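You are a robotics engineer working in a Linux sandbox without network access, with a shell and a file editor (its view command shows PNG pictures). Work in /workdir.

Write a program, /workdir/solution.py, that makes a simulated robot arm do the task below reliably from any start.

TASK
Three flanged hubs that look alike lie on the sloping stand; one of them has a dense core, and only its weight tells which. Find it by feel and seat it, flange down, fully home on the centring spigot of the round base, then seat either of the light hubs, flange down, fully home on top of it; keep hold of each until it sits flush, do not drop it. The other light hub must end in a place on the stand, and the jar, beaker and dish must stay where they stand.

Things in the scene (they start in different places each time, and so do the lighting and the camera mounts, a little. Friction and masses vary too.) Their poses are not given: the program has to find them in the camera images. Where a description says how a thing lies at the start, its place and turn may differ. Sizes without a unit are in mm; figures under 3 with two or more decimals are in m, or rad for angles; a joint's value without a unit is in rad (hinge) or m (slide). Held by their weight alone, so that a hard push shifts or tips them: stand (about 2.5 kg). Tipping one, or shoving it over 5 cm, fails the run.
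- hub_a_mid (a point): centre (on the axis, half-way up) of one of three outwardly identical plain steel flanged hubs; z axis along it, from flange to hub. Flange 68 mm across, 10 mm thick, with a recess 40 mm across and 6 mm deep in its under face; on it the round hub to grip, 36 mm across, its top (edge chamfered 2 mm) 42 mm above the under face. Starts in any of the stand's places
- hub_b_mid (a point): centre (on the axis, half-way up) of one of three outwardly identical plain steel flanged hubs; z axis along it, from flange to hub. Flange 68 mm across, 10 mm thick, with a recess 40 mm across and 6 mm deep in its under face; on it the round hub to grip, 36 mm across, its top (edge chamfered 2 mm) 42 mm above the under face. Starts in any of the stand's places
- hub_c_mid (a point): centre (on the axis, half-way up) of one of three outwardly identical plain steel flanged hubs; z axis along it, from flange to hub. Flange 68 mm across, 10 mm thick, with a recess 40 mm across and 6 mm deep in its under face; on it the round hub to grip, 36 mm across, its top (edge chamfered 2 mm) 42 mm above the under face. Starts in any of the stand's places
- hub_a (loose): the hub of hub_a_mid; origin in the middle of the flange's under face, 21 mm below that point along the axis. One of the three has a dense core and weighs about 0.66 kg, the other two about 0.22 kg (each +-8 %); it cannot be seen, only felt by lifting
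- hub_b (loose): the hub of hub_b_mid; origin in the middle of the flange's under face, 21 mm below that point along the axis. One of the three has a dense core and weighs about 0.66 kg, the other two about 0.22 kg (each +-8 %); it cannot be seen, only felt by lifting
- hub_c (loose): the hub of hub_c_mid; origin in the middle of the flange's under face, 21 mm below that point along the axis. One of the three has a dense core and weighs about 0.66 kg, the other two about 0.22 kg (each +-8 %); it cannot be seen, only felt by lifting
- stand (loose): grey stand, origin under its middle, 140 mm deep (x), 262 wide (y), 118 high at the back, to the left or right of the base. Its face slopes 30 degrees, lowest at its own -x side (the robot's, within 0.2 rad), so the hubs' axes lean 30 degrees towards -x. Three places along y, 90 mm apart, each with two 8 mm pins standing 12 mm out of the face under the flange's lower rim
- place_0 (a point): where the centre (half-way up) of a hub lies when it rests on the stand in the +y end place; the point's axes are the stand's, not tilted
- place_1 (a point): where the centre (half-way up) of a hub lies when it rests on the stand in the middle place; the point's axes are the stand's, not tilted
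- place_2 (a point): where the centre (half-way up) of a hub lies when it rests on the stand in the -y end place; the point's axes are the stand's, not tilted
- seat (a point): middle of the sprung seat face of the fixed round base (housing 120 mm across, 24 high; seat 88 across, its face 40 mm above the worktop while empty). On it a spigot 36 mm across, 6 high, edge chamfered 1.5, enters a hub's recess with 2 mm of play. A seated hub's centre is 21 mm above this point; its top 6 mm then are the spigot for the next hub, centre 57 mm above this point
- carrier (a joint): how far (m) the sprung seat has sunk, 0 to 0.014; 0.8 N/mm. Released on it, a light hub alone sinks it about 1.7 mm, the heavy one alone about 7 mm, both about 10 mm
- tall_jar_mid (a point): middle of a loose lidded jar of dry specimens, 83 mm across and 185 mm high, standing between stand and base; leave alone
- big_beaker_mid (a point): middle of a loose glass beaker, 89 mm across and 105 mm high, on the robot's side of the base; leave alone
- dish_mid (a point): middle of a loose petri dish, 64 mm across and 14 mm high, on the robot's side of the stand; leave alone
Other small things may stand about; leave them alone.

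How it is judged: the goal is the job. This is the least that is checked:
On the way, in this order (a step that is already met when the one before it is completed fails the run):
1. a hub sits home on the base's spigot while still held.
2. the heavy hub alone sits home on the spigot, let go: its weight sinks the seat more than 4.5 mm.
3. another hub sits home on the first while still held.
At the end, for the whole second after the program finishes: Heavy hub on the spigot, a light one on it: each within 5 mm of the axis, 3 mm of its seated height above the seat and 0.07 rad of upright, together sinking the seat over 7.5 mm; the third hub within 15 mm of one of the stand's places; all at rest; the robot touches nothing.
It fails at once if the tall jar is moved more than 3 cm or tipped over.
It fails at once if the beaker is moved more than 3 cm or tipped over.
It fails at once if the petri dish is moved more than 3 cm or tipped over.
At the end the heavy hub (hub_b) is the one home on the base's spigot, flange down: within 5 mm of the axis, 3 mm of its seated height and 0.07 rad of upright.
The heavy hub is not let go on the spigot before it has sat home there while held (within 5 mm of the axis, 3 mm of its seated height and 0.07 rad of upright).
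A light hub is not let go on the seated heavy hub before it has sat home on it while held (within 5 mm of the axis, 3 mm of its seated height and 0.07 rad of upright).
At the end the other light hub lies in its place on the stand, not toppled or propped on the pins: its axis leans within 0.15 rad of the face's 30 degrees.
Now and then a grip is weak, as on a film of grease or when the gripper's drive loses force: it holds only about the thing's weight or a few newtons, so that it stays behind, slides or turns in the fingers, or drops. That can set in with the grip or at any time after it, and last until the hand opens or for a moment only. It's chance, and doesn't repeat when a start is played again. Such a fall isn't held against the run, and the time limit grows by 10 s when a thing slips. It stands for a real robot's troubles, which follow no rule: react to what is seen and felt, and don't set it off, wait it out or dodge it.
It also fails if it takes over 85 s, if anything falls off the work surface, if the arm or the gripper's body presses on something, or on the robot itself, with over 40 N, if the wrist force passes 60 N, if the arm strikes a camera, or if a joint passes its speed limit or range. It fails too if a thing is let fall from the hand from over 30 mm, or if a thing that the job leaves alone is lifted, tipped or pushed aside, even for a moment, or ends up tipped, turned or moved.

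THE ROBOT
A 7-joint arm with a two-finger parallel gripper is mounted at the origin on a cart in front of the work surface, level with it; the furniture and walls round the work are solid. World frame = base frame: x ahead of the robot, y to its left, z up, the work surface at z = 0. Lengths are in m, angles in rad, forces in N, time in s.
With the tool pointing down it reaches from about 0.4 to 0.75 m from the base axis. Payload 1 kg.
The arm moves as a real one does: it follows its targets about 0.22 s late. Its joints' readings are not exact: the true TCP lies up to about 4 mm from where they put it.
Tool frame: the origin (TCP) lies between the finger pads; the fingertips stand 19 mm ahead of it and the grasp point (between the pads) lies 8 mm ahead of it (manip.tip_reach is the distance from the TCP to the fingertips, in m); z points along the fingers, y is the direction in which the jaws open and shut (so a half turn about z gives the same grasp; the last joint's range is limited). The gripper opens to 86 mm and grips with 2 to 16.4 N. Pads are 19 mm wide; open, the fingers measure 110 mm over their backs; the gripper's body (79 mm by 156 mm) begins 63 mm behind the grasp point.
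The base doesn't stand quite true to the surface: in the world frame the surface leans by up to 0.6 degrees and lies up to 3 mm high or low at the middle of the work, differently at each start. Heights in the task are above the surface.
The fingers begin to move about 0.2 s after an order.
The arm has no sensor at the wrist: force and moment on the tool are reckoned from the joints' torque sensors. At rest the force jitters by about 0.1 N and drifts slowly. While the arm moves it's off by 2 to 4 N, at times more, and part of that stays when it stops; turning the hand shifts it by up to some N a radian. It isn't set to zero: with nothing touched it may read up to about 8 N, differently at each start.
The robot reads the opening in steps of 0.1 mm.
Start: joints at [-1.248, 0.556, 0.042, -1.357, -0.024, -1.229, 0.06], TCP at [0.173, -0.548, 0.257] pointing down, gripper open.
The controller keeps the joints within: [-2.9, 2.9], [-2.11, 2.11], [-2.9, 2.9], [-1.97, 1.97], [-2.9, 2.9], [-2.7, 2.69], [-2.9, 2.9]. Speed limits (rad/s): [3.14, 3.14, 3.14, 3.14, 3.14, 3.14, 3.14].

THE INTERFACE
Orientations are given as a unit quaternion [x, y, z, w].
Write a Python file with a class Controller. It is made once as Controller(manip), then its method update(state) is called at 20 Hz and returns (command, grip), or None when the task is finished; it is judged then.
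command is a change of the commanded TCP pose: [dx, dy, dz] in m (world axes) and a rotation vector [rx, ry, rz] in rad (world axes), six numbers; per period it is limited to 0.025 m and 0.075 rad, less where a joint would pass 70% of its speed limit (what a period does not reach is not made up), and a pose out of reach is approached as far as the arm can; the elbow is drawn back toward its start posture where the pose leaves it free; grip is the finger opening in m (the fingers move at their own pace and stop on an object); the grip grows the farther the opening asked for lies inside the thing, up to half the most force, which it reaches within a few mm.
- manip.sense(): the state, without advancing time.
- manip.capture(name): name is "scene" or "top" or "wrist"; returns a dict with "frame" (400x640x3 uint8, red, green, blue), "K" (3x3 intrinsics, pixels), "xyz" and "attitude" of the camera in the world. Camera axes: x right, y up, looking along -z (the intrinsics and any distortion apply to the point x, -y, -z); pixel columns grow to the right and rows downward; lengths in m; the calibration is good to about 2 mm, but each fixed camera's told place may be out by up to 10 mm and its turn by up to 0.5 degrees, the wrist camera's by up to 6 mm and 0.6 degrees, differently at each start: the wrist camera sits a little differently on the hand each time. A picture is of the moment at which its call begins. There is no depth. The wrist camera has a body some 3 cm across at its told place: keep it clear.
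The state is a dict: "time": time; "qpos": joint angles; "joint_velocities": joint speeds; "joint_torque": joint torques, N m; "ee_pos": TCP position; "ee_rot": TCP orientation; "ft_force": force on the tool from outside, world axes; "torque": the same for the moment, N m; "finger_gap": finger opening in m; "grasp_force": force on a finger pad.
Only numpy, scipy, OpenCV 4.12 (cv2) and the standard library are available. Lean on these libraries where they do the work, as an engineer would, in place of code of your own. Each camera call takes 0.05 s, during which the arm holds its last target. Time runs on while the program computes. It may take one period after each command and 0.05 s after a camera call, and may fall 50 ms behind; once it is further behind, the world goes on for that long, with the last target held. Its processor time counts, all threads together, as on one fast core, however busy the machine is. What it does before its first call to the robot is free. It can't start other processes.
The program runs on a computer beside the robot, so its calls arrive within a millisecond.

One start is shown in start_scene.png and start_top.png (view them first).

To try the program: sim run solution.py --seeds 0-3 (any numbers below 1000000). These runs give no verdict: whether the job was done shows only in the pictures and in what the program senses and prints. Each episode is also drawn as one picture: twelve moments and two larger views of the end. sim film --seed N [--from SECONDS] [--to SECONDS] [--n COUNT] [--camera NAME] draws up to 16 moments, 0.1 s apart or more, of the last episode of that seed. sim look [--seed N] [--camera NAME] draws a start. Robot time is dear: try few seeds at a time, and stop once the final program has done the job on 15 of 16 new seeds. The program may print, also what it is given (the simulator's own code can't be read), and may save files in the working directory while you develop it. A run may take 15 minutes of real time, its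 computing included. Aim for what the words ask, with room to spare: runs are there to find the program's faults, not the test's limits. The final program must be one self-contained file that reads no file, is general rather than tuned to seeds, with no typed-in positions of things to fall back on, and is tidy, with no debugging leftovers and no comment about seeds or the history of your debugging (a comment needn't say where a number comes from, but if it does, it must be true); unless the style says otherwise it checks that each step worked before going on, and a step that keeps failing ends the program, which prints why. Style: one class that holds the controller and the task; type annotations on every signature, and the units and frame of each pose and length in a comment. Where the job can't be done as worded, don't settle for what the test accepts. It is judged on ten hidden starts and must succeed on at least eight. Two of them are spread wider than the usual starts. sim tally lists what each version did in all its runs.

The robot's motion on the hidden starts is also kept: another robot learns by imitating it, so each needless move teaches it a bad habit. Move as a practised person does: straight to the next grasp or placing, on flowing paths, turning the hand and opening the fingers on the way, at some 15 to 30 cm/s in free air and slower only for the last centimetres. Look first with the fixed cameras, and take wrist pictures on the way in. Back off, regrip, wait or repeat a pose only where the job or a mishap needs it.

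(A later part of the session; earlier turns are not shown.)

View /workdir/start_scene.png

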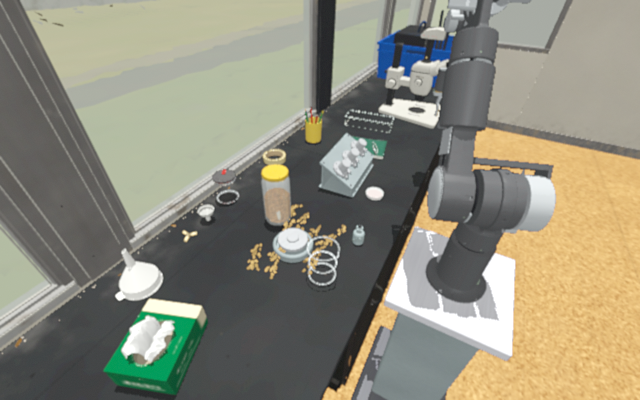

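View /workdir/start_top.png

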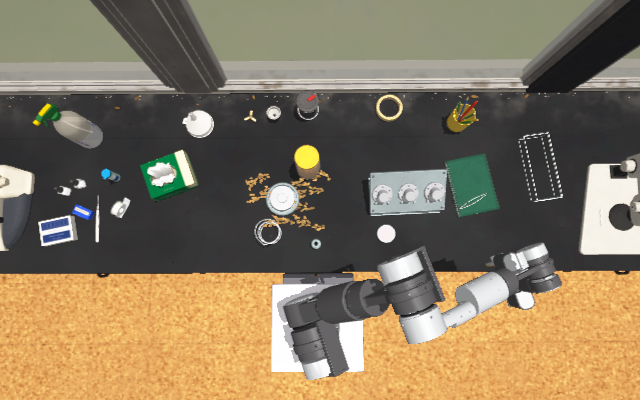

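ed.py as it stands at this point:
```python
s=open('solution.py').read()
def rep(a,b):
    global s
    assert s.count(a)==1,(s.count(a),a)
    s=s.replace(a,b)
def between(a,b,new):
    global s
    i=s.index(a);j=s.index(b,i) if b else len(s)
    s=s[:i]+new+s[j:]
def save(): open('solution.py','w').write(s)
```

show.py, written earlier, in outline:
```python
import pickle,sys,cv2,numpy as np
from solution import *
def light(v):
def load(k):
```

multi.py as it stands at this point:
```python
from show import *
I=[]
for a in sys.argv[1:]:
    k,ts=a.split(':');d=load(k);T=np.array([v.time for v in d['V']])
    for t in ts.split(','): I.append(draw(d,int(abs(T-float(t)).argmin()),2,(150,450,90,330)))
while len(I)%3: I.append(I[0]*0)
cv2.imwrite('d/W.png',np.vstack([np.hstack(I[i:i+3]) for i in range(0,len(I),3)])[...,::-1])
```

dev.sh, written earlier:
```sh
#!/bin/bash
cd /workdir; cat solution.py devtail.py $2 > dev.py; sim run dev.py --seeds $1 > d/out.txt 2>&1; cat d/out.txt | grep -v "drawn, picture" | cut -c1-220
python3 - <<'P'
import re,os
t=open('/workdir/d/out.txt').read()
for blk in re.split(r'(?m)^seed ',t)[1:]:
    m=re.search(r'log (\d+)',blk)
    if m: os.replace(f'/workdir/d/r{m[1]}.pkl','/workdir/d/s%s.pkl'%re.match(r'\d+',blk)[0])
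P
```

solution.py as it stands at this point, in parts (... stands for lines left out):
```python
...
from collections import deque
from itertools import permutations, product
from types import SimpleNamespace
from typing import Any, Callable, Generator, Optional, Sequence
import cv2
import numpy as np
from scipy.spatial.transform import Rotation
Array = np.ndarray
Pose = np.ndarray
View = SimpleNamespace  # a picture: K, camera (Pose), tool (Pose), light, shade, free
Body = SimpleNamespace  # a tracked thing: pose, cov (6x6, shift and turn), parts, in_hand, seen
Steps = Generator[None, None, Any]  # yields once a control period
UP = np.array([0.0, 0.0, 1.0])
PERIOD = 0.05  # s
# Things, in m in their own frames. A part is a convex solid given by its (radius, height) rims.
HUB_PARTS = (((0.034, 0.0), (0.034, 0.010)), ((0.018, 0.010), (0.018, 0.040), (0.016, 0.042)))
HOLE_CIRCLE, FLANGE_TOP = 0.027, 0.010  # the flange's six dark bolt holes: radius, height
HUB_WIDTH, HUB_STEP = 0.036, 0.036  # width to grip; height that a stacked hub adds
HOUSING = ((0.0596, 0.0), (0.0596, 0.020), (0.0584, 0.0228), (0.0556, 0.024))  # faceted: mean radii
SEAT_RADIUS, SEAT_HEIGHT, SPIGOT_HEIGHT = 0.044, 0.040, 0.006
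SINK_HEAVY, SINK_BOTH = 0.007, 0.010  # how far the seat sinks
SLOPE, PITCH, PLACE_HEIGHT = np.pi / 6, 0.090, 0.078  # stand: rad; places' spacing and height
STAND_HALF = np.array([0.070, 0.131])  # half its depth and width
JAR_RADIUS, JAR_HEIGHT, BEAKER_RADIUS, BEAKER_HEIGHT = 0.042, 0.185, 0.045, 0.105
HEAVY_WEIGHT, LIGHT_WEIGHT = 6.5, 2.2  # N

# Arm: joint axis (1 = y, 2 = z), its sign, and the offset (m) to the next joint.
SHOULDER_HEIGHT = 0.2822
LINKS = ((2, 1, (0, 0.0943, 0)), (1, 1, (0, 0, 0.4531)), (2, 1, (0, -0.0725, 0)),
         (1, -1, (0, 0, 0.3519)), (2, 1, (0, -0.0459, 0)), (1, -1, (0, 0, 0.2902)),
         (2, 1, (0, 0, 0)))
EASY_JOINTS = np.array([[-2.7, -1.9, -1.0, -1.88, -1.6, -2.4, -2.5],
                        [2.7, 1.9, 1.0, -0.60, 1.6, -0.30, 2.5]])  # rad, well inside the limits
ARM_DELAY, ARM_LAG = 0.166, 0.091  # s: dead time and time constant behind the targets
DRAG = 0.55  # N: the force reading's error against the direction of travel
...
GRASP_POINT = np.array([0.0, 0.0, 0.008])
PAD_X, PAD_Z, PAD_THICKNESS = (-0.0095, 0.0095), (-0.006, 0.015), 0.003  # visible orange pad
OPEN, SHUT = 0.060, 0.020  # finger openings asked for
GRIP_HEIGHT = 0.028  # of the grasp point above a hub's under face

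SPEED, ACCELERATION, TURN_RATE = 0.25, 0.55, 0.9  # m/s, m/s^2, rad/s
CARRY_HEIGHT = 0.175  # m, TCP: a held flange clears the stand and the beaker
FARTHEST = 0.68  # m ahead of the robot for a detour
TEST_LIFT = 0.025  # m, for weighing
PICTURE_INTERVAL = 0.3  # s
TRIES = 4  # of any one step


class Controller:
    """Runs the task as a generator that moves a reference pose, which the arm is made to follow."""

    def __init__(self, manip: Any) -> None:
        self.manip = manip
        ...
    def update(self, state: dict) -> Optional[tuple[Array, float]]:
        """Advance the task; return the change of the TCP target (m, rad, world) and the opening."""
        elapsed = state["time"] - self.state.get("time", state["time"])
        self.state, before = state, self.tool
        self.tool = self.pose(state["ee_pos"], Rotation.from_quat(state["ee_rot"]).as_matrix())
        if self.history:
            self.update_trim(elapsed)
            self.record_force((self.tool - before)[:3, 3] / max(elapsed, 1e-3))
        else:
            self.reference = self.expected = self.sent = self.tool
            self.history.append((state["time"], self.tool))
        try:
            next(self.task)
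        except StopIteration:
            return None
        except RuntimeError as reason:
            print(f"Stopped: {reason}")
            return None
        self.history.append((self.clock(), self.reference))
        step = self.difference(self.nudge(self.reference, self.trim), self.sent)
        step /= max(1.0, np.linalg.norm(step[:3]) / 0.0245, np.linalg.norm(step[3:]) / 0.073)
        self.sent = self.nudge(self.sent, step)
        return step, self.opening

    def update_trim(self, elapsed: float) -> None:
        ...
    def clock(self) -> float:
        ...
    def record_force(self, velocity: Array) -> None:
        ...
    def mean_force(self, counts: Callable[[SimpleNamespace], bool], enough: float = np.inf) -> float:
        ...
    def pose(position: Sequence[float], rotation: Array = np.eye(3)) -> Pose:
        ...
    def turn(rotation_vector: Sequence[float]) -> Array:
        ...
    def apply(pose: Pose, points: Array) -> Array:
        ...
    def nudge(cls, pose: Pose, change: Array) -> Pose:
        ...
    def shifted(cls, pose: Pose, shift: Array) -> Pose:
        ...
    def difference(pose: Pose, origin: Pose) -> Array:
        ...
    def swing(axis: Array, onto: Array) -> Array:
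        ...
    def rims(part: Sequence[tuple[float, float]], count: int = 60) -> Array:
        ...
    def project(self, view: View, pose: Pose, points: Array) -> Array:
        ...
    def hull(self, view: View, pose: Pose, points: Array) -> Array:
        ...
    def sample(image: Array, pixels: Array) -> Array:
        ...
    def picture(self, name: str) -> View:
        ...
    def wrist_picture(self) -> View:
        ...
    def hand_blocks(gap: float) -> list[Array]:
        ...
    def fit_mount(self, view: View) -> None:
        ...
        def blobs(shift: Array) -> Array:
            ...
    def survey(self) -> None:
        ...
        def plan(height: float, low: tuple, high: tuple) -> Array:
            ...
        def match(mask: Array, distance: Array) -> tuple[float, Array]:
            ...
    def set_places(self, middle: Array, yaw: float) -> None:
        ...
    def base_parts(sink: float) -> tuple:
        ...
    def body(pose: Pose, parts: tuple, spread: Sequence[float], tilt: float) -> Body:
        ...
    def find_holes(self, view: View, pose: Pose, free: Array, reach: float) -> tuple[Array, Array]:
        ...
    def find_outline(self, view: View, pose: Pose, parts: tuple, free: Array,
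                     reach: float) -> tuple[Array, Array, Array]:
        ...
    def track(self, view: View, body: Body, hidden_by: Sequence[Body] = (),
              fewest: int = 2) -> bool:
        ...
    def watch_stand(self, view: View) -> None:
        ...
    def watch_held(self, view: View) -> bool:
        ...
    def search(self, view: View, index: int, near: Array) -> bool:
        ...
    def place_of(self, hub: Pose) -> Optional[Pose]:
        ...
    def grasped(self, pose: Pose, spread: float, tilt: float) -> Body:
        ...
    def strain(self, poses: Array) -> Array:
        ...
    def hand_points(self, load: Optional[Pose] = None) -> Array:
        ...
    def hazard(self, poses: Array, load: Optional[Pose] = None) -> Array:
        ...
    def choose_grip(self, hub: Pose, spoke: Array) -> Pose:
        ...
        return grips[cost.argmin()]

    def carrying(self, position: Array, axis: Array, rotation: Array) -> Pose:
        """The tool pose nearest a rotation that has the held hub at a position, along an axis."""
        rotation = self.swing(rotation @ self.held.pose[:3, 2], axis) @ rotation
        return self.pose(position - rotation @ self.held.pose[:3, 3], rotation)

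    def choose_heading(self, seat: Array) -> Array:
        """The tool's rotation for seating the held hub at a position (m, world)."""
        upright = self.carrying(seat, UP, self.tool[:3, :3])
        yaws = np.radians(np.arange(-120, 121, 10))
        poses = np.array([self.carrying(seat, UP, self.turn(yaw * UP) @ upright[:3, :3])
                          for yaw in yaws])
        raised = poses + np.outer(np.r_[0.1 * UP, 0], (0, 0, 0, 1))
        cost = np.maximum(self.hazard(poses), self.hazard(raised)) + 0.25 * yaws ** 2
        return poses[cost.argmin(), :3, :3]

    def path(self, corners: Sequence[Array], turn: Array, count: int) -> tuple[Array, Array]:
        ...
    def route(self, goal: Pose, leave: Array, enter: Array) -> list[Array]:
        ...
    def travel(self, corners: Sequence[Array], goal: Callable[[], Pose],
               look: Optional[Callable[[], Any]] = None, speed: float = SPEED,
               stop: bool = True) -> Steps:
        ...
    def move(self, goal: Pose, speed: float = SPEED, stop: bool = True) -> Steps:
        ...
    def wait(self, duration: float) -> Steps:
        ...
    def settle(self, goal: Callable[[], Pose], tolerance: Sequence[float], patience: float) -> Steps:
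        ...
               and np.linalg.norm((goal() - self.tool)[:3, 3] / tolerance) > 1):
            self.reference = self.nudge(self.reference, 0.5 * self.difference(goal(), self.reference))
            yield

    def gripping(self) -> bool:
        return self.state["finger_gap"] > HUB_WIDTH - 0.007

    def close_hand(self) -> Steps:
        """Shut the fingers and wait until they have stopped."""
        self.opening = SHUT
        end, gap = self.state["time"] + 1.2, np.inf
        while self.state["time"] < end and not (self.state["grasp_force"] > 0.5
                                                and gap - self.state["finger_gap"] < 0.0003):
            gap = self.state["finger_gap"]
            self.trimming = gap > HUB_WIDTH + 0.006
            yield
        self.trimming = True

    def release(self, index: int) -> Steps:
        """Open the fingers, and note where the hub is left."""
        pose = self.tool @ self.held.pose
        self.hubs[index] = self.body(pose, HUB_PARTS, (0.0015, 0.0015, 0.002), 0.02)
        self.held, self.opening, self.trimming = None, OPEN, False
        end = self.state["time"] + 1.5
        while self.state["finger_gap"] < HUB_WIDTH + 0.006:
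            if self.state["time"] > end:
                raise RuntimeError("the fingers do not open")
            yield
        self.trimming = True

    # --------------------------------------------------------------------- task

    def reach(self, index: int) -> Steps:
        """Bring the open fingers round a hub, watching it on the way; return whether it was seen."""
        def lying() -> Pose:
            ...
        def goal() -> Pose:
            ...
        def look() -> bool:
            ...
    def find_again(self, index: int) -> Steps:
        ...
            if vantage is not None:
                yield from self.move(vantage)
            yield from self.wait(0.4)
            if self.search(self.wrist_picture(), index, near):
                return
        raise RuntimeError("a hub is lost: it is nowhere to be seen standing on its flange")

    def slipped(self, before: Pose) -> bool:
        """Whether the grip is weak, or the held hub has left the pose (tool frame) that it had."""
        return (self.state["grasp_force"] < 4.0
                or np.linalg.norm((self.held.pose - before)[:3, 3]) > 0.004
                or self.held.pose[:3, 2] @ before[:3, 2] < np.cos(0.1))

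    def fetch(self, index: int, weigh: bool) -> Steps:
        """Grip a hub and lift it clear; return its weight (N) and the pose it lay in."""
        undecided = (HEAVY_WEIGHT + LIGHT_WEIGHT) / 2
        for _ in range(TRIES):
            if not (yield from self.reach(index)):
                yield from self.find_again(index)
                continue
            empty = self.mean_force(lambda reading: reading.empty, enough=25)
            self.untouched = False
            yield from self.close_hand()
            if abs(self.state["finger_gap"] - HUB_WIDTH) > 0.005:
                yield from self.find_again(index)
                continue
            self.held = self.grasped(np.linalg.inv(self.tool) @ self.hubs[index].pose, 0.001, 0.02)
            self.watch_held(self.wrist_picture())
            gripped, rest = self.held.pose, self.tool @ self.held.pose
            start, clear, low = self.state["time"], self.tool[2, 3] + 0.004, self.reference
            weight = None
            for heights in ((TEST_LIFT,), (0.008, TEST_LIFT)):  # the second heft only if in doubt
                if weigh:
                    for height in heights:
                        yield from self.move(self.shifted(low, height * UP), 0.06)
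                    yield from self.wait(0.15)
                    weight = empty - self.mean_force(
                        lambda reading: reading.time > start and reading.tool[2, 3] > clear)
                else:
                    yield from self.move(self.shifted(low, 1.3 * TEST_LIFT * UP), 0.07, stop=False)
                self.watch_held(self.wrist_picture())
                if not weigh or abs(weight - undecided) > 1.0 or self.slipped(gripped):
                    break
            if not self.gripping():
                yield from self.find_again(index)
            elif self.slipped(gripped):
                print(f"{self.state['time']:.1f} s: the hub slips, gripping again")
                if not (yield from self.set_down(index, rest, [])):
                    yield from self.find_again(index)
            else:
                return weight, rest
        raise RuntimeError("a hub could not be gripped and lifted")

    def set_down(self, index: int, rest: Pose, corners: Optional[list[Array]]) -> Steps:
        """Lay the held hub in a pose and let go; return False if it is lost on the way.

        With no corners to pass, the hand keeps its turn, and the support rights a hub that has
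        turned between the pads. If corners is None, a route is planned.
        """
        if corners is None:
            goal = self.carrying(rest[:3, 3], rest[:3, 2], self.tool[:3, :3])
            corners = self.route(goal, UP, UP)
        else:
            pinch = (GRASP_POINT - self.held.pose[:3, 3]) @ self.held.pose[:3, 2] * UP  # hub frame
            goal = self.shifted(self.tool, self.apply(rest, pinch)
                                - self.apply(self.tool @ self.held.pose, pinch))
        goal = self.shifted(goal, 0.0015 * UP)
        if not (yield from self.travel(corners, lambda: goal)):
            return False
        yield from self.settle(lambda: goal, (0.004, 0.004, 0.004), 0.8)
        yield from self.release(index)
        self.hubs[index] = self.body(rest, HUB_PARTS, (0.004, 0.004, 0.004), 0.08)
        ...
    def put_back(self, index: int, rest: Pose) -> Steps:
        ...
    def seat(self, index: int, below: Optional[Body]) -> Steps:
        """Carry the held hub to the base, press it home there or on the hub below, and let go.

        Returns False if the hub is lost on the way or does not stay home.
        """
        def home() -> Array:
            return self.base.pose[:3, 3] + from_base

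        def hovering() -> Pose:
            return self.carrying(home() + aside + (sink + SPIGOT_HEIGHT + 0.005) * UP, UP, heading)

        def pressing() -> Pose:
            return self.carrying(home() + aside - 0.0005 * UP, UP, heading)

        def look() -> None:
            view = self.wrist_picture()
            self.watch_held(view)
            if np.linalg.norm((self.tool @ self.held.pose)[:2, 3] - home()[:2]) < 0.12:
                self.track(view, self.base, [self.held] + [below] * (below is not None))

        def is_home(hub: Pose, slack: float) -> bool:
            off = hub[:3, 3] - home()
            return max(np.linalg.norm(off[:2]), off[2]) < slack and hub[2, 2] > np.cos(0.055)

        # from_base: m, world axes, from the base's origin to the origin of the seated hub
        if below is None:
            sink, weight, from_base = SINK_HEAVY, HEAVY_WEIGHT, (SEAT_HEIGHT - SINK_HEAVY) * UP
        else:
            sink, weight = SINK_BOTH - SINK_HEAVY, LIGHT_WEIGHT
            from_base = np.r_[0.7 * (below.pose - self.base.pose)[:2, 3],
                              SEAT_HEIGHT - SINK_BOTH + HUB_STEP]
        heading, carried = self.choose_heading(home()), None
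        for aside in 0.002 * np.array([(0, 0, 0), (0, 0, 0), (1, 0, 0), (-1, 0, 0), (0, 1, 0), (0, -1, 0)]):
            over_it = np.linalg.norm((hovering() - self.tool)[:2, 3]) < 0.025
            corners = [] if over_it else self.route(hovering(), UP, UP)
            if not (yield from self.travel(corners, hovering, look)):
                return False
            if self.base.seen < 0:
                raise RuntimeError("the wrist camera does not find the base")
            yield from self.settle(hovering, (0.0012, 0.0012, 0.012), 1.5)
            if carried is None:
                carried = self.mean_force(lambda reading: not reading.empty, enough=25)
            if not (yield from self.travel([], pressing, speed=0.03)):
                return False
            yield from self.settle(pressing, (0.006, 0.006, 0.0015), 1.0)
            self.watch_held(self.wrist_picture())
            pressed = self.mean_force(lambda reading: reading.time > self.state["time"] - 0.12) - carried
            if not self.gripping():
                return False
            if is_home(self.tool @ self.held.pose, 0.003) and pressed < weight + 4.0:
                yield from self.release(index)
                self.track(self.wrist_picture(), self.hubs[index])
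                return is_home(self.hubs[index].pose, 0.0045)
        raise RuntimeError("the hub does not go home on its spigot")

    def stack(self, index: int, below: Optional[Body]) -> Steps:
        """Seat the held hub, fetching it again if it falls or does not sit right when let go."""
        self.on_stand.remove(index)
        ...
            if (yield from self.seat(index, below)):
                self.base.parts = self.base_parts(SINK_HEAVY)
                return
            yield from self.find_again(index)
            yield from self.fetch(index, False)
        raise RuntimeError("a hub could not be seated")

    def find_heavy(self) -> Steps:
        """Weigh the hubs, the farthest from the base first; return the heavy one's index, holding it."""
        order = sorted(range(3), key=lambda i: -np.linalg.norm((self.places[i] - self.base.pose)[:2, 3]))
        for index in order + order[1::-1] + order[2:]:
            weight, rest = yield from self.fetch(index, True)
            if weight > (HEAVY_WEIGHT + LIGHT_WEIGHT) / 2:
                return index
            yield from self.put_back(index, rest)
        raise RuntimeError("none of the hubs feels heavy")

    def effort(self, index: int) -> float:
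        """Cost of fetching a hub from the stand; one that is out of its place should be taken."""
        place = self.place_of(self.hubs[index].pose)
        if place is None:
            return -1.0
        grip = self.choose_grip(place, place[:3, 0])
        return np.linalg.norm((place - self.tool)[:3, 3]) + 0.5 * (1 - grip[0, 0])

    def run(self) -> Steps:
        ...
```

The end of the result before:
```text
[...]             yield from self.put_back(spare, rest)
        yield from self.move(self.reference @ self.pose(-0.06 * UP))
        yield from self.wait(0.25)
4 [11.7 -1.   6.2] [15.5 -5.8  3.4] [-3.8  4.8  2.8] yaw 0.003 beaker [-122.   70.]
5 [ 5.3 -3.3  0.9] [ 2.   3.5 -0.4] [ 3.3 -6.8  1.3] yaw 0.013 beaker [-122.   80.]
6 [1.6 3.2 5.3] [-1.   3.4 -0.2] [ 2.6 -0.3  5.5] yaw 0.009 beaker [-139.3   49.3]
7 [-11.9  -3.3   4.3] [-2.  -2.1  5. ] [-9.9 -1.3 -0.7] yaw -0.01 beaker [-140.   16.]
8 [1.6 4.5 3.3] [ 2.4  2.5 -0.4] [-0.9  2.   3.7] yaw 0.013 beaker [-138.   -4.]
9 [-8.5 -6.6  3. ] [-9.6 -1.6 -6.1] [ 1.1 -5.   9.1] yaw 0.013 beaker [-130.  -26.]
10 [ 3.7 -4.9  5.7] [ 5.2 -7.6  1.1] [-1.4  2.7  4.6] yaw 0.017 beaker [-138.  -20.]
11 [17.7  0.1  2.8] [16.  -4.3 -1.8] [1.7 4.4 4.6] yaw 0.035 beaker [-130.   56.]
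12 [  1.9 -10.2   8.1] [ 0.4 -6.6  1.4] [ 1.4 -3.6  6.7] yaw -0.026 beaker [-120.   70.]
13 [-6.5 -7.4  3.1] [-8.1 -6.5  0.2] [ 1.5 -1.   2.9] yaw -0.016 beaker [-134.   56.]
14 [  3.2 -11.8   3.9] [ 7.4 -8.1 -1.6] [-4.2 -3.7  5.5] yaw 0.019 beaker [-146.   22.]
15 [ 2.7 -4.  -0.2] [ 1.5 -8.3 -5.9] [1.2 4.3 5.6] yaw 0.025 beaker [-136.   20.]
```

```bash
cd /workdir; python3 - <<'E'
from ed import *
rep("np.pi / 6, 0.090, 0.078","np.pi / 6, 0.090, 0.082")
between("    def choose_heading","    def path(",'''    def choose_heading(self, position: Array, axis: Array) -> Array:
        """The tool's rotation for putting the held hub at a position (m, world), along an axis."""
        aligned = self.carrying(position, axis, self.tool[:3, :3])[:3, :3]
        yaws = np.radians(np.arange(-120, 121, 10))
        poses = np.array([self.carrying(position, axis, self.turn(yaw * axis) @ aligned)
                          for yaw in yaws])
        raised = np.array([self.shifted(pose, 0.1 * UP) for pose in poses])
        cost = np.maximum(self.hazard(poses), self.hazard(raised)) + 0.25 * yaws ** 2
        return poses[cost.argmin(), :3, :3]

''')
between("    def slipped","    def seat(",'''    def slipped(self, before: Pose) -> bool:
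        """Whether the grip is weak, or the held hub has left the pose (tool frame) that it had."""
        return (self.state["grasp_force"] < 4.0
                or np.linalg.norm((self.held.pose - before)[:3, 3]) > 0.004
                or self.held.pose[:3, 2] @ before[:3, 2] < np.cos(0.1))

    def lift_and_weigh(self) -> Steps:
        """Lift the hub just gripped, and heft it once more if in doubt; return its weight (N)."""
        empty = self.mean_force(lambda reading: reading.empty, enough=25)
        gripped, low = self.held.pose, self.reference
        start, clear = self.state["time"], self.tool[2, 3] + 0.004
        for heights in ((TEST_LIFT,), (TEST_LIFT / 3, TEST_LIFT)):
            for height in heights:
                yield from self.move(self.shifted(low, height * UP), 0.06)
            yield from self.wait(0.15)
            weight = empty - self.mean_force(
                lambda reading: reading.time > start and reading.tool[2, 3] > clear)
            self.watch_held(self.wrist_picture())
            if abs(weight - WEIGHT_DIVIDE) > 1.0 or self.slipped(gripped):
                break
        return weight

    def fetch(self, index: int, weigh: bool = False) -> Steps:
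        """Grip a hub and lift it clear; return the pose it lay in and, if weighed, its weight (N)."""
        for _ in range(TRIES):
            if (yield from self.reach(index)) and (yield from self.close_hand()):
                self.untouched = False
                self.held = self.grasped(np.linalg.inv(self.tool) @ self.hubs[index].pose, 0.001, 0.02)
                self.watch_held(self.wrist_picture())
                gripped, rest, weight = self.held.pose, self.tool @ self.held.pose, None
                if weigh:
                    weight = yield from self.lift_and_weigh()
                else:
                    yield from self.move(self.shifted(self.reference, TEST_LIFT * UP), 0.06, stop=False)
                    self.watch_held(self.wrist_picture())
                if self.state["finger_gap"] > HUB_WIDTH - 0.0015:
                    if not self.slipped(gripped):
                        return rest, weight
                    print(f"{self.state['time']:.1f} s: the hub slips, gripping it again")
                    if (yield from self.set_down(index, rest)):
                        continue
            yield from self.find_again(index)
        raise RuntimeError("a hub could not be gripped and lifted")

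    def set_down(self, index: int, rest: Pose) -> Steps:
        """Lower the held hub into a pose just below and let go; False if it is lost on the way.

        The hand keeps its turn: the support rights a hub that has turned between the pads.
        """
        pinch = (GRASP_POINT - self.held.pose[:3, 3]) @ self.held.pose[:3, 2] * UP  # m, hub frame
        drop = self.apply(rest, pinch) - self.apply(self.tool @ self.held.pose, pinch)
        goal = self.shifted(self.tool, drop + 0.0015 * UP)
        if not (yield from self.travel([], lambda: goal)):
            return False
        yield from self.settle(lambda: goal, (0.004, 0.004, 0.004), 0.8)
        yield from self.release()
        self.hubs[index] = self.body(rest, HUB_PARTS, (0.004, 0.004, 0.004), 0.08)
        return True

''')
between("    def close_hand","    # ---",'''    def close_hand(self) -> Steps:
        """Shut the fingers; return whether they have stopped on a hub."""
        self.opening = SHUT
        end, gap = self.state["time"] + 1.2, np.inf
        while self.state["time"] < end and not (self.state["grasp_force"] > 0.5
                                                and gap - self.state["finger_gap"] < 0.0003):
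            gap = self.state["finger_gap"]
            self.trimming = gap > HUB_WIDTH + 0.006
            yield
        self.trimming = True
        return abs(self.state["finger_gap"] - HUB_WIDTH) < 0.005

    def release(self) -> Steps:
        """Open the fingers and wait until they are off the hub."""
        self.held, self.opening, self.trimming = None, OPEN, False
        end = self.state["time"] + 1.5
        while self.state["finger_gap"] < HUB_WIDTH + 0.006:
            if self.state["time"] > end:
                raise RuntimeError("the fingers do not open")
            yield
        self.trimming = True

''')
rep("HEAVY_WEIGHT, LIGHT_WEIGHT = 6.5, 2.2  # N\n","HEAVY_WEIGHT, LIGHT_WEIGHT = 6.5, 2.2  # N\nWEIGHT_DIVIDE = (HEAVY_WEIGHT + LIGHT_WEIGHT) / 2\n")
rep("TRIES = 4  # of any one step\n","TRIES = 5  # of any one step\nSEAT_TRIES = 0.002 * np.array([(0, 0, 0), (0, 0, 0), (1, 0, 0), (-1, 0, 0), (0, 1, 0), (0, -1, 0)])\n".replace("SEAT_TRIES =","# m, world: how far beside the measured axis each try at seating aims\nSEAT_TRIES ="))
rep("for aside in 0.002 * np.array([(0, 0, 0), (0, 0, 0), (1, 0, 0), (-1, 0, 0), (0, 1, 0), (0, -1, 0)]):","for aside in SEAT_TRIES:")
rep("self.choose_heading(home()), None","self.choose_heading(home(), UP), None")
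between("            pressed = self.mean_force(lambda reading: reading.time > self.state","        raise RuntimeError(\"the hub does not go",'''            if not self.gripping():
                return False
            lately = self.state["time"] - 0.12
            pressed = self.mean_force(lambda reading: reading.time > lately) - carried  # N
            hub = self.tool @ self.held.pose
            if is_home(hub, 0.003) and pressed < weight + 4.0:  # on top of the spigot it presses more
                yield from self.release()
                self.hubs[index] = self.body(hub, HUB_PARTS, (0.0015, 0.0015, 0.002), 0.02)
                self.track(self.wrist_picture(), self.hubs[index])
                return is_home(self.hubs[index].pose, 0.0045)
            print(f"{self.state['time']:.1f} s: the hub is not home, trying again")
''')
rep("""            yield from self.find_again(index)
            yield from self.fetch(index, False)
""","""            yield from self.find_again(index)
            yield from self.fetch(index)
""")
between("    def find_heavy","    def effort",'''    def find_heavy(self) -> Steps:
        """Weigh the hubs, working towards the base; return the heavy one's index, holding it."""
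        order = np.argsort([-np.linalg.norm((place - self.base.pose)[:2, 3]) for place in self.places])
        for index in order[[0, 1, 2, 1, 0, 2]]:
            rest, weight = yield from self.fetch(index, weigh=True)
            print(f"{self.state['time']:.1f} s: the hub from place {index} weighs {weight:.1f} N")
            if weight > WEIGHT_DIVIDE:
                return index
            if not (yield from self.set_down(index, rest)):
                yield from self.find_again(index)
        raise RuntimeError("none of the hubs feels heavy")

''')
between("    def run(",None,'''    def tidy(self, index: int) -> Steps:
        """Return a hub to its place on the stand if a mishap has left it elsewhere."""
        place = self.places[index] @ self.pose((0.002, 0, 0))  # a little up the slope from the pins
        for _ in range(TRIES):
            if self.place_of(self.hubs[index].pose) is not None:
                return
            yield from self.fetch(index)
            heading = self.choose_heading(place[:3, 3], place[:3, 2])
            above = self.carrying(place[:3, 3] + 0.02 * UP, place[:3, 2], heading)
            if ((yield from self.travel(self.route(above, UP, UP), lambda: above))
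                    and (yield from self.set_down(index, place))):
                self.track(self.wrist_picture(), self.hubs[index])
            else:
                yield from self.find_again(index)
        raise RuntimeError("the spare hub could not be put back on the stand")

    def run(self) -> Steps:
        self.survey()
        heavy = yield from self.find_heavy()
        yield from self.stack(heavy, None)
        light = min(self.on_stand, key=self.effort)
        yield from self.fetch(light)
        yield from self.stack(light, self.hubs[heavy])
        yield from self.tidy(self.on_stand[0])
        yield from self.move(self.reference @ self.pose(-0.06 * UP))
        yield from self.wait(0.25)
        print("Done: both hubs are seated and the third lies in its place")
''')
rep("""        try:
            next(self.task)
""","""        try:
            if self.forces and abs(self.forces[-1].force - self.forces[0].force) > 30.0:
                raise RuntimeError("the hand has run into something")
            next(self.task)
""")
save()
E
cat >> devtail.py <<'E'
    def release(s):
        if s.held is not None and s.base.seen>0 and np.linalg.norm(((s.tool@s.held.pose)-s.base.pose)[:2,3])<.02:
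            h=s.tool@s.held.pose;print('  seat',(1000*(h-s.base.pose)[:3,3]).round(1),h[:2,2].round(3),'inhand',(1000*s.held.pose[:3,3]).round(1),s.held.pose[:3,2].round(2),'ev %.1f %.1f'%(s.held.evidence,s.base.evidence))
        yield from super().release()
E
cat > weak.py <<'E'

_B2=Controller
class Controller(_B2):
    """Test only: slackens the grip for a moment in each carry, and re-places the spare."""
    fake=False
    def place_of(s,h):
        if s.fake: s.fake=False; return None
        return super().place_of(h)
    def tidy(s,i):
        s.fake=True; yield from super().tidy(i); print('spare',(1000*s.difference(s.hubs[i].pose,s.places[i])).round(1))
    def update(s,st):
        r=super().update(st)
        if r is None: return r
        if not hasattr(s,'done'): s.done={}
        n=len(s.on_stand)
        if n==2 and n not in s.done and s.held is not None and st['ee_pos'][2]>0.16:
            s.done[n]=st['time']+[0.12,0.2,0.3][s.key%3]; print('WEAK at',round(st['time'],1),s.done[n]-st['time'])
        if n in s.done and st['time']<s.done[n]: return r[0],0.0352
        return r
E
./dev.sh 16-18 weak.py; python3 paths.py 16 17 18
```

```text
seed 16: ran (29.02 s, 0.38 s of it while the program computed)
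  peaks (forces smoothed over 0.04 s; joint_speed as a share of its limit): {'wrist_N': 10.67, 'joint_speed': 0.28}
  printed:
    3.9 s: looking for a hub that got away
    6.5 s: the hub from place 2 weighs 6.9 N
    WEAK at 7.0 0.20000000000000018
      seat [ 0.5 -0.7 33.9] [-0.004  0.002] inhand [-2.9  0.1 40.7] [ 0.03  0.   -1.  ] ev 2.0 3.3
      seat [-0.5  0.1 66.9] [0.001 0.001] inhand [14.5  0.  32.9] [-0.52 -0.01 -0.85] ev 6.2 4.0
    spare [  1.7  -1.1   2.6 -12.8  20.2  -1.1]
    Done: both hubs are seated and the third lies in its place
    log 6157
seed 17: ran (44.26 s, 0.61 s of it while the program computed)
  peaks (forces smoothed over 0.04 s; joint_speed as a share of its limit): {'wrist_N': 24.18, 'joint_speed': 0.53}
  printed:
    7.2 s: the hub from place 0 weighs 2.7 N
    11.5 s: the hub from place 1 weighs 6.8 N
    WEAK at 12.1 0.1999999999999993
    16.2 s: the hub is not home, trying again
    19.3 s: the hub is not home, trying again
    22.4 s: the hub is not home, trying again
      seat [-0.3 -1.3 31.6] [-0.002  0.001] inhand [-4.9 -0.4 32.9] [ 0.4   0.02 -0.91] ev 3.0 3.5
      seat [ 0.9 -1.3 67. ] [-0.     0.004] inhand [ 9.2 -0.1 32. ] [-0.26  0.   -0.97] ev 5.2 3.6
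    spare [-0.8  0.   1.5 11.4 70.2 -6.3]
    Done: both hubs are seated and the third lies in its place
    log 23836
seed 18: ran (42.17 s, 0.32 s of it while the program computed)
  peaks (forces smoothed over 0.04 s; joint_speed as a share of its limit): {'wrist_N': 9.22, 'joint_speed': 0.29}
  printed:
    4.2 s: the hub from place 2 weighs 2.5 N
    8.4 s: the hub from place 1 weighs 1.9 N
    12.6 s: the hub from place 0 weighs 6.0 N
    WEAK at 13.2 0.3000000000000007
    16.7 s: the hub is not home, trying again
    19.0 s: the hub is not home, trying again
    21.3 s: the hub is not home, trying again
      seat [ 0.3  2.5 32.8] [-0.014 -0.007] inhand [18.5 -0.4 31.7] [-0.53  0.02 -0.85] ev 4.9 2.9
      seat [-1.5  1.4 67.1] [ 0.001 -0.   ] inhand [10.6  0.2 34.1] [-0.4  -0.01 -0.92] ev 5.8 3.9
    spare [ -2.3   1.1  -1.7  11.8  85.5 -15.3]
    Done: both hubs are seated and the third lies in its place
    log 90929
3 run
16 q min [-1.25  0.23 -0.05 -1.94 -0.1  -1.56 -0.78] max [ 0.61  0.89  0.25 -1.17  0.38 -0.45  0.94] jar gap 0.029
17 q min [-1.25  0.28 -0.56 -1.96 -0.58 -1.38 -1.89] max [ 1.12  0.89  0.16 -1.17  1.45 -0.12  1.33] jar gap 0.022
18 q min [-1.25  0.35 -0.15 -1.91 -0.14 -1.82 -0.52] max [ 0.44  1.04  0.29 -0.82  0.21 -0.46  0.67] jar gap 0.025
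```

```bash
cd /workdir; cat > ih.py <<'E'
from show import *
np.set_printoptions(precision=1,suppress=True,linewidth=170)
d=load(sys.argv[1]);t0,t1=map(float,sys.argv[2:4]);B=d['base'].pose[:3,3]
for l in d['L'][::4]:
    if t0<l['time']<t1 and l['held'] is not None:
        T=Controller.pose(l['ee_pos'],Rotation.from_quat(l['ee_rot']).as_matrix());h=T@l['held']
        print('%.1f'%l['time'],'hub',1000*(h[:3,3]-B),'ax',100*h[:2,2],'in',1000*l['held'][:3,3],'%.2f'%l['held'][0,2],'err',1000*(T-l['ref'])[:3,3],'F',l['ft_force'],'%.1f %.1f'%(l['grasp_force'],1000*l['finger_gap']))
E
python3 ih.py 17 11.5 20; echo; python3 ih.py 18 13 19.5; python3 multi.py 17:13.3,14.8,16.2 18:14,15.4,16.7 17:23.5,42.9 18:40.9
```

View /workdir/d/W.png

```text
11.7 hub [ 28.7 470.8 108.1] ax [-49.3   2.3] in [ 1.  -0.3 35.8] -0.08 err [-1.3 -0.1 -7.3] F [ 1.5 -1.5 -8.5] 8.2 35.8
11.9 hub [ 29.7 470.5 118.2] ax [-49.7   2.5] in [ 1.1 -0.2 35.9] -0.09 err [ -6.5  14.9 -18.8] F [ 1.5 -1.5 -7.7] 8.2 35.8
12.1 hub [ 36.  460.4 135.4] ax [-50.4   2.3] in [ 1.2 -0.2 35.8] -0.09 err [-21.3  57.5  -7.7] F [ 1.6  0.4 -6.6] 8.2 35.8
12.4 hub [ 52.5 413.3 143.3] ax [-48.    2.6] in [ 1.2 -0.2 35.8] -0.09 err [-24.7  62.9   0.6] F [ 0.8  0.5 -6.2] 8.2 35.8
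12.6 hub [ 72.8 353.4 143.6] ax [-43.2   3.1] in [ 1.3 -0.1 35.8] -0.10 err [-23.1  55.6   1.7] F [ 1.3 -1.4 -7.7] 8.2 35.8
12.9 hub [ 95.4 294.6 148.9] ax [-36.1   2.5] in [ 1.1 -0.2 35.9] -0.09 err [-7.3 58.   7.9] F [ 4.5 -1.2 -6.3] 8.2 35.8
13.1 hub [ 98.8 234.1 146.9] ax [-26.6   1.9] in [ 1.1 -0.2 35.9] -0.09 err [14.2 57.6  6.8] F [ 3.  -1.1 -5.4] 8.2 35.8
13.3 hub [ 87.  186.6 146.1] ax [-19.6   1.6] in [ 1.1 -0.2 35.9] -0.08 err [30.5 67.2  6.5] F [ 3.3  0.2 -7.8] 8.2 35.8
13.6 hub [ 61.2 128.4 146.1] ax [-11.5   1.4] in [ 1.1 -0.2 35.9] -0.08 err [30.4 60.3  6.8] F [ 1.3 -1.  -8.5] 8.2 35.8
13.8 hub [ 34.6  73.2 145.3] ax [-5.3  0.8] in [ 1.1 -0.2 35.9] -0.08 err [26.  49.7 18.2] F [ 0.8 -0.4 -6.4] 8.2 35.8
14.1 hub [ 16.1  24.6 133.5] ax [-3.1  0.7] in [ 1.2 -0.2 35.8] -0.08 err [16.  23.2 44. ] F [ 2.6 -1.  -5.1] 8.2 35.8
14.3 hub [ 2.2  5.9 92. ] ax [-0.8 -0. ] in [ 1.2 -0.2 35.9] -0.09 err [ 2.6  5.7 27. ] F [ 2.6 -1.2 -8. ] 8.2 35.8
14.5 hub [ 0.3  2.4 74.3] ax [10.9 -1.1] in [-0.3 -0.3 33.1] 0.03 err [ 2.7  2.  18.8] F [ 1.8 -3.6 -7.1] 8.2 35.8
14.8 hub [ 0.4  0.2 57.1] ax [ 8.7 -0.5] in [-0.3 -0.3 33.1] 0.03 err [ 3.3 -0.2  5.7] F [ 1.9 -1.2 -7.3] 8.2 35.8
15.0 hub [-2.6  1.  48. ] ax [ 4.3 -0.4] in [-0.3 -0.3 33.1] 0.03 err [-0.9  0.6  0.6] F [ 1.7 -1.4 -6.1] 8.2 35.8
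15.2 hub [-1.4  0.5 47.2] ax [ 1.6 -0.1] in [-0.3 -0.3 33.1] 0.03 err [-0.5  0.1  5.8] F [ 2.4 -0.6 -4.6] 8.2 35.8
15.4 hub [ 0.8  0.2 45.2] ax [ 0. -0.] in [-0.3 -0.3 33.1] 0.03 err [ 1.2 -0.1  9.7] F [ 1.8 -1.5 -5.3] 8.2 35.8
15.6 hub [ 2.5 -0.5 43.1] ax [-1.1  0.2] in [-0.3 -0.3 33.1] 0.03 err [ 2.6 -0.7 10.7] F [ 1.5 -1.2 -3.5] 8.2 35.8
15.8 hub [ 2.7 -0.8 37.6] ax [-1.1  0.1] in [-0.3 -0.3 33.1] 0.03 err [ 2.7 -1.1  5.1] F [2.9 0.5 0.7] 8.2 35.8
16.0 hub [ 2.5 -0.9 35.1] ax [-0.9  0.2] in [-0.3 -0.3 33.1] 0.03 err [ 2.6 -1.1  2.7] F [ 2.8 -0.5  4.2] 8.3 35.8
16.2 hub [ 2.  -0.9 33.6] ax [-0.7  0.3] in [-0.3 -0.3 33.1] 0.03 err [ 2.1 -1.1  0.4] F [ 4.5 -0.5  3.9] 8.3 35.8
16.4 hub [-0.2 -0.6 32.9] ax [-0.1  0.2] in [-0.3 -0.3 33.1] 0.03 err [  0.2  -0.9 -12.7] F [ 8.1 -2.8  4.4] 8.2 35.8
16.7 hub [-2.1 -0.1 36.2] ax [-2.  -0.3] in [-1.  -0.2 34.4] 0.00 err [ -2.5  -0.6 -14.1] F [11.8 -5.  -0.5] 8.2 35.8
16.9 hub [-3.1  0.5 41.2] ax [-0.4 -0.4] in [-1.  -0.2 34.4] 0.00 err [-3.3 -0.2 -9.3] F [10.9 -6.3 -5.2] 8.2 35.8
17.1 hub [-3.7  0.8 43.5] ax [ 0.5 -0.4] in [-1.  -0.2 34.4] 0.00 err [-3.6  0.1 -7. ] F [ 9.2 -6.  -6.2] 8.2 35.8
17.3 hub [-4.4  1.5 44.1] ax [ 0.9 -0.4] in [-1.  -0.2 34.4] 0.00 err [-4.1  0.8 -6.4] F [ 8.8 -5.9 -8.5] 8.2 35.6
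17.5 hub [-4.8  1.9 44.5] ax [ 1.2 -0.5] in [-1.  -0.2 34.4] 0.00 err [-4.5  1.2 -6. ] F [ 7.7 -4.6 -9.2] 8.2 35.6
17.7 hub [-6.1  2.5 45.7] ax [ 1.6 -0.6] in [-1.  -0.2 34.4] 0.00 err [-5.6  1.8 -4.8] F [ 5.  -2.6 -8.7] 8.2 35.6
17.9 hub [-7.6  3.2 46.9] ax [ 2.  -0.7] in [-1.  -0.2 34.4] 0.00 err [-7.   2.4 -3.6] F [ 2.4 -2.1 -6.8] 8.2 35.6
18.1 hub [-1.5  3.4 54.1] ax [ 0.6 -0.3] in [-1.  -0.2 34.4] 0.00 err [-1.3  2.7  3.6] F [ 1.4 -0.7 -6.7] 8.2 35.6
18.3 hub [ 4.4  1.3 57.7] ax [-0.9  0.2] in [-1.  -0.2 34.4] 0.00 err [ 4.   0.9 10.9] F [ 1.6 -0.7 -6.4] 8.2 35.6
18.5 hub [ 7.5 -0.4 57.8] ax [-1.9  0.6] in [-1.  -0.2 34.4] 0.00 err [ 6.8 -0.7 17. ] F [ 1.  -1.3 -5.2] 8.2 35.6
18.7 hub [ 9.  -1.6 51.6] ax [-2.1  0.8] in [-1.  -0.2 34.4] 0.00 err [ 8.2 -1.9 16.8] F [ 0.9 -0.2 -2.7] 8.2 35.6
18.9 hub [ 9.8 -2.3 43.9] ax [-2.2  0.9] in [-1.  -0.2 34.4] 0.00 err [ 9.  -2.5 11.9] F [ 5.3 -1.3  0.4] 8.2 35.6
19.1 hub [ 6.2 -2.3 37.8] ax [-1.4  0.8] in [-1.  -0.2 34.4] 0.00 err [ 5.6 -2.6  5.8] F [ 4.7 -3.1  3.2] 8.2 35.6
19.3 hub [-1.2  0.2 40.2] ax [54.  -3.7] in [-0.4 -0.4 26.7] 0.54 err [-1.1 -0.6  0.2] F [ 0.1 -0.   3.9] 8.3 35.6
19.6 hub [-0.8  0.2 37.2] ax [52.9 -3.4] in [-0.4 -0.4 26.7] 0.54 err [ 4.2 -0.9 -5.5] F [-0.7 -3.6  6.4] 8.2 35.6
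19.9 hub [ 2.2 -0.1 38.1] ax [36.5 -2.7] in [-0.4 -0.4 26.7] 0.54 err [ 5.9 -1.2 -7.1] F [ 5.5 -2.7  2.8] 8.2 35.6

13.1 hub [  43.1 -399.   120.2] ax [-51.    8.8] in [12.7  0.2 33.6] -0.44 err [  4.8 -22.3 -18.3] F [ 0.  -6.4 -6.3] 8.2 35.8
13.3 hub [  38.  -373.   137.3] ax [-50.2   8.7] in [12.7  0.2 33.8] -0.44 err [ 10.6 -54.6  -2.8] F [-0.8 -7.4 -4.8] 8.2 35.8
13.5 hub [  28.3 -335.3  141.5] ax [-46.7   8.6] in [12.6  0.2 34. ] -0.44 err [  6.6 -79.4   2.1] F [-0.8 -8.1 -5.9] 8.2 35.8
13.8 hub [  22.2 -272.5  144.4] ax [-39.1   6.7] in [12.6  0.2 34. ] -0.44 err [  4.1 -73.5   6. ] F [-1.5 -7.5 -4.3] 8.2 35.8
14.0 hub [  18.  -207.9  142.6] ax [-28.1   4.5] in [12.5  0.2 34.2] -0.44 err [  4.6 -66.1   5.3] F [-2.3 -7.1 -4.5] 8.2 35.9
14.3 hub [  14.6 -143.4  140.7] ax [-16.8   2.3] in [12.5  0.2 34.3] -0.44 err [  6.1 -64.9   3.9] F [ 0.4 -4.2 -5.6] 8.2 35.9
14.5 hub [ 11.2 -81.4 139.6] ax [-7.6  0.8] in [12.5  0.2 34.4] -0.44 err [  7.1 -59.2  14.5] F [-0.4 -6.9 -4.3] 8.2 35.9
14.7 hub [ 11.3 -36.4 132. ] ax [-6.8 -0.5] in [13.9 -0.1 32.6] -0.47 err [  7.7 -37.   39.9] F [-2.1 -6.1 -4.9] 8.2 35.9
15.0 hub [  4.  -5. 102.] ax [-3.1 -0.5] in [13.9 -0.1 32.6] -0.47 err [ 2.3 -6.1 33.3] F [-2.5 -5.2 -3.2] 8.2 35.9
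15.2 hub [ 1.3  0.1 72.9] ax [-0.3 -0.2] in [13.6  0.  32.8] -0.46 err [ 1.1 -0.2 17.8] F [-2.7 -6.6 -5.8] 8.2 35.9
15.5 hub [ 3.1  0.8 58.5] ax [-0.6 -0.3] in [13.6  0.1 32.8] -0.46 err [3.  0.7 7.1] F [-2.3 -4.9 -3.8] 8.2 35.9
15.7 hub [ 0.9  0.8 53.2] ax [-0.2 -0.1] in [13.6  0.1 32.8] -0.46 err [1.  0.7 1.8] F [-1.2 -5.  -2.4] 8.2 35.9
15.9 hub [ 0.   0.9 51.9] ax [-0.2 -0.1] in [13.6  0.1 32.8] -0.46 err [0.2 0.9 5.7] F [-2.3 -4.7 -2.7] 8.2 35.9
16.1 hub [-0.4  0.4 47.5] ax [-0.1  0. ] in [13.6  0.1 32.8] -0.46 err [-0.2  0.4  7.2] F [-0.7 -5.2 -2.5] 8.2 35.9
16.3 hub [-0.9  0.5 41.9] ax [ 0.2 -0.1] in [13.6  0.1 32.8] -0.46 err [-0.7  0.5  7.6] F [-1.3 -4.6 -1.1] 8.2 35.9
16.5 hub [-1.3  0.5 37. ] ax [ 0.3 -0. ] in [13.6  0.1 32.8] -0.46 err [-1.   0.4  4.1] F [-3.3 -5.1  1.2] 8.2 35.9
16.7 hub [ 2.   1.3 36.9] ax [-2.2 -1.6] in [15.5 -0.2 28.9] -0.49 err [-0.9  0.5  0.7] F [-3.9 -5.2  3.4] 8.2 35.9
16.9 hub [ 2.3  1.2 36. ] ax [-2.3 -1.6] in [15.5 -0.2 28.9] -0.49 err [  1.1   0.6 -11.7] F [-4.5 -3.9  3.1] 8.2 35.9
17.2 hub [ 1.3 -1.2 42.2] ax [-0.  -0.9] in [15.  -0.2 29.4] -0.48 err [ 1.8 -1.5 -9.7] F [-0.  -2.3 -1.3] 8.2 35.8
17.4 hub [ 1.2 -1.6 44.9] ax [ 0.2 -0.3] in [15.  -0.2 29.4] -0.48 err [ 1.7 -1.8 -7. ] F [ 0.4  0.4 -8.1] 8.2 35.9
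17.6 hub [ 0.1 -3.6 50.7] ax [0.3 0.5] in [15.  -0.2 29.4] -0.48 err [ 0.6 -3.5 -1.3] F [-0.8 -4.4 -4.1] 8.2 35.9
17.8 hub [-0.2 -4.5 53.5] ax [0.2 0.8] in [15.  -0.2 29.4] -0.48 err [ 0.3 -4.3  1.5] F [-2.1 -5.9 -3.7] 8.2 35.9
18.0 hub [-0.2 -0.9 53.6] ax [-0.2  0.4] in [15.  -0.2 29.4] -0.48 err [ 0.2 -0.8  2.3] F [-0.2 -5.5 -4.2] 8.2 35.9
18.2 hub [-0.2  1.8 53.1] ax [-0.3 -0.2] in [15.  -0.2 29.4] -0.48 err [0.1 1.6 7.8] F [-1.7 -6.8 -4.6] 8.2 35.9
18.4 hub [ 1.7  3.4 51.8] ax [-1.  -0.7] in [15.  -0.2 29.4] -0.48 err [ 1.9  3.1 12.6] F [-0.8 -7.1 -3.6] 8.2 35.9
18.6 hub [ 1.8  2.9 43.6] ax [-0.7 -0.5] in [15.  -0.2 29.4] -0.48 err [ 2.   2.7 10. ] F [-1.6 -7.  -0.9] 8.2 35.8
18.8 hub [ 1.8  3.  37.5] ax [-0.6 -0.6] in [15.  -0.2 29.4] -0.48 err [2.1 2.7 4. ] F [ 1.6 -6.1  1.9] 8.2 35.8
19.0 hub [-1.4  3.1 34.9] ax [9.9 1.2] in [13.1 -0.9 30.1] -0.38 err [1.1 2.5 0.5] F [ 5.3 -2.6  5.3] 8.2 35.8
19.3 hub [ 0.6  2.8 31.1] ax [-4. -1.] in [16.1 -0.3 31.4] -0.51 err [ -0.6   2.8 -15.2] F [ 6.3 -2.7  8.3] 8.2 35.8
```

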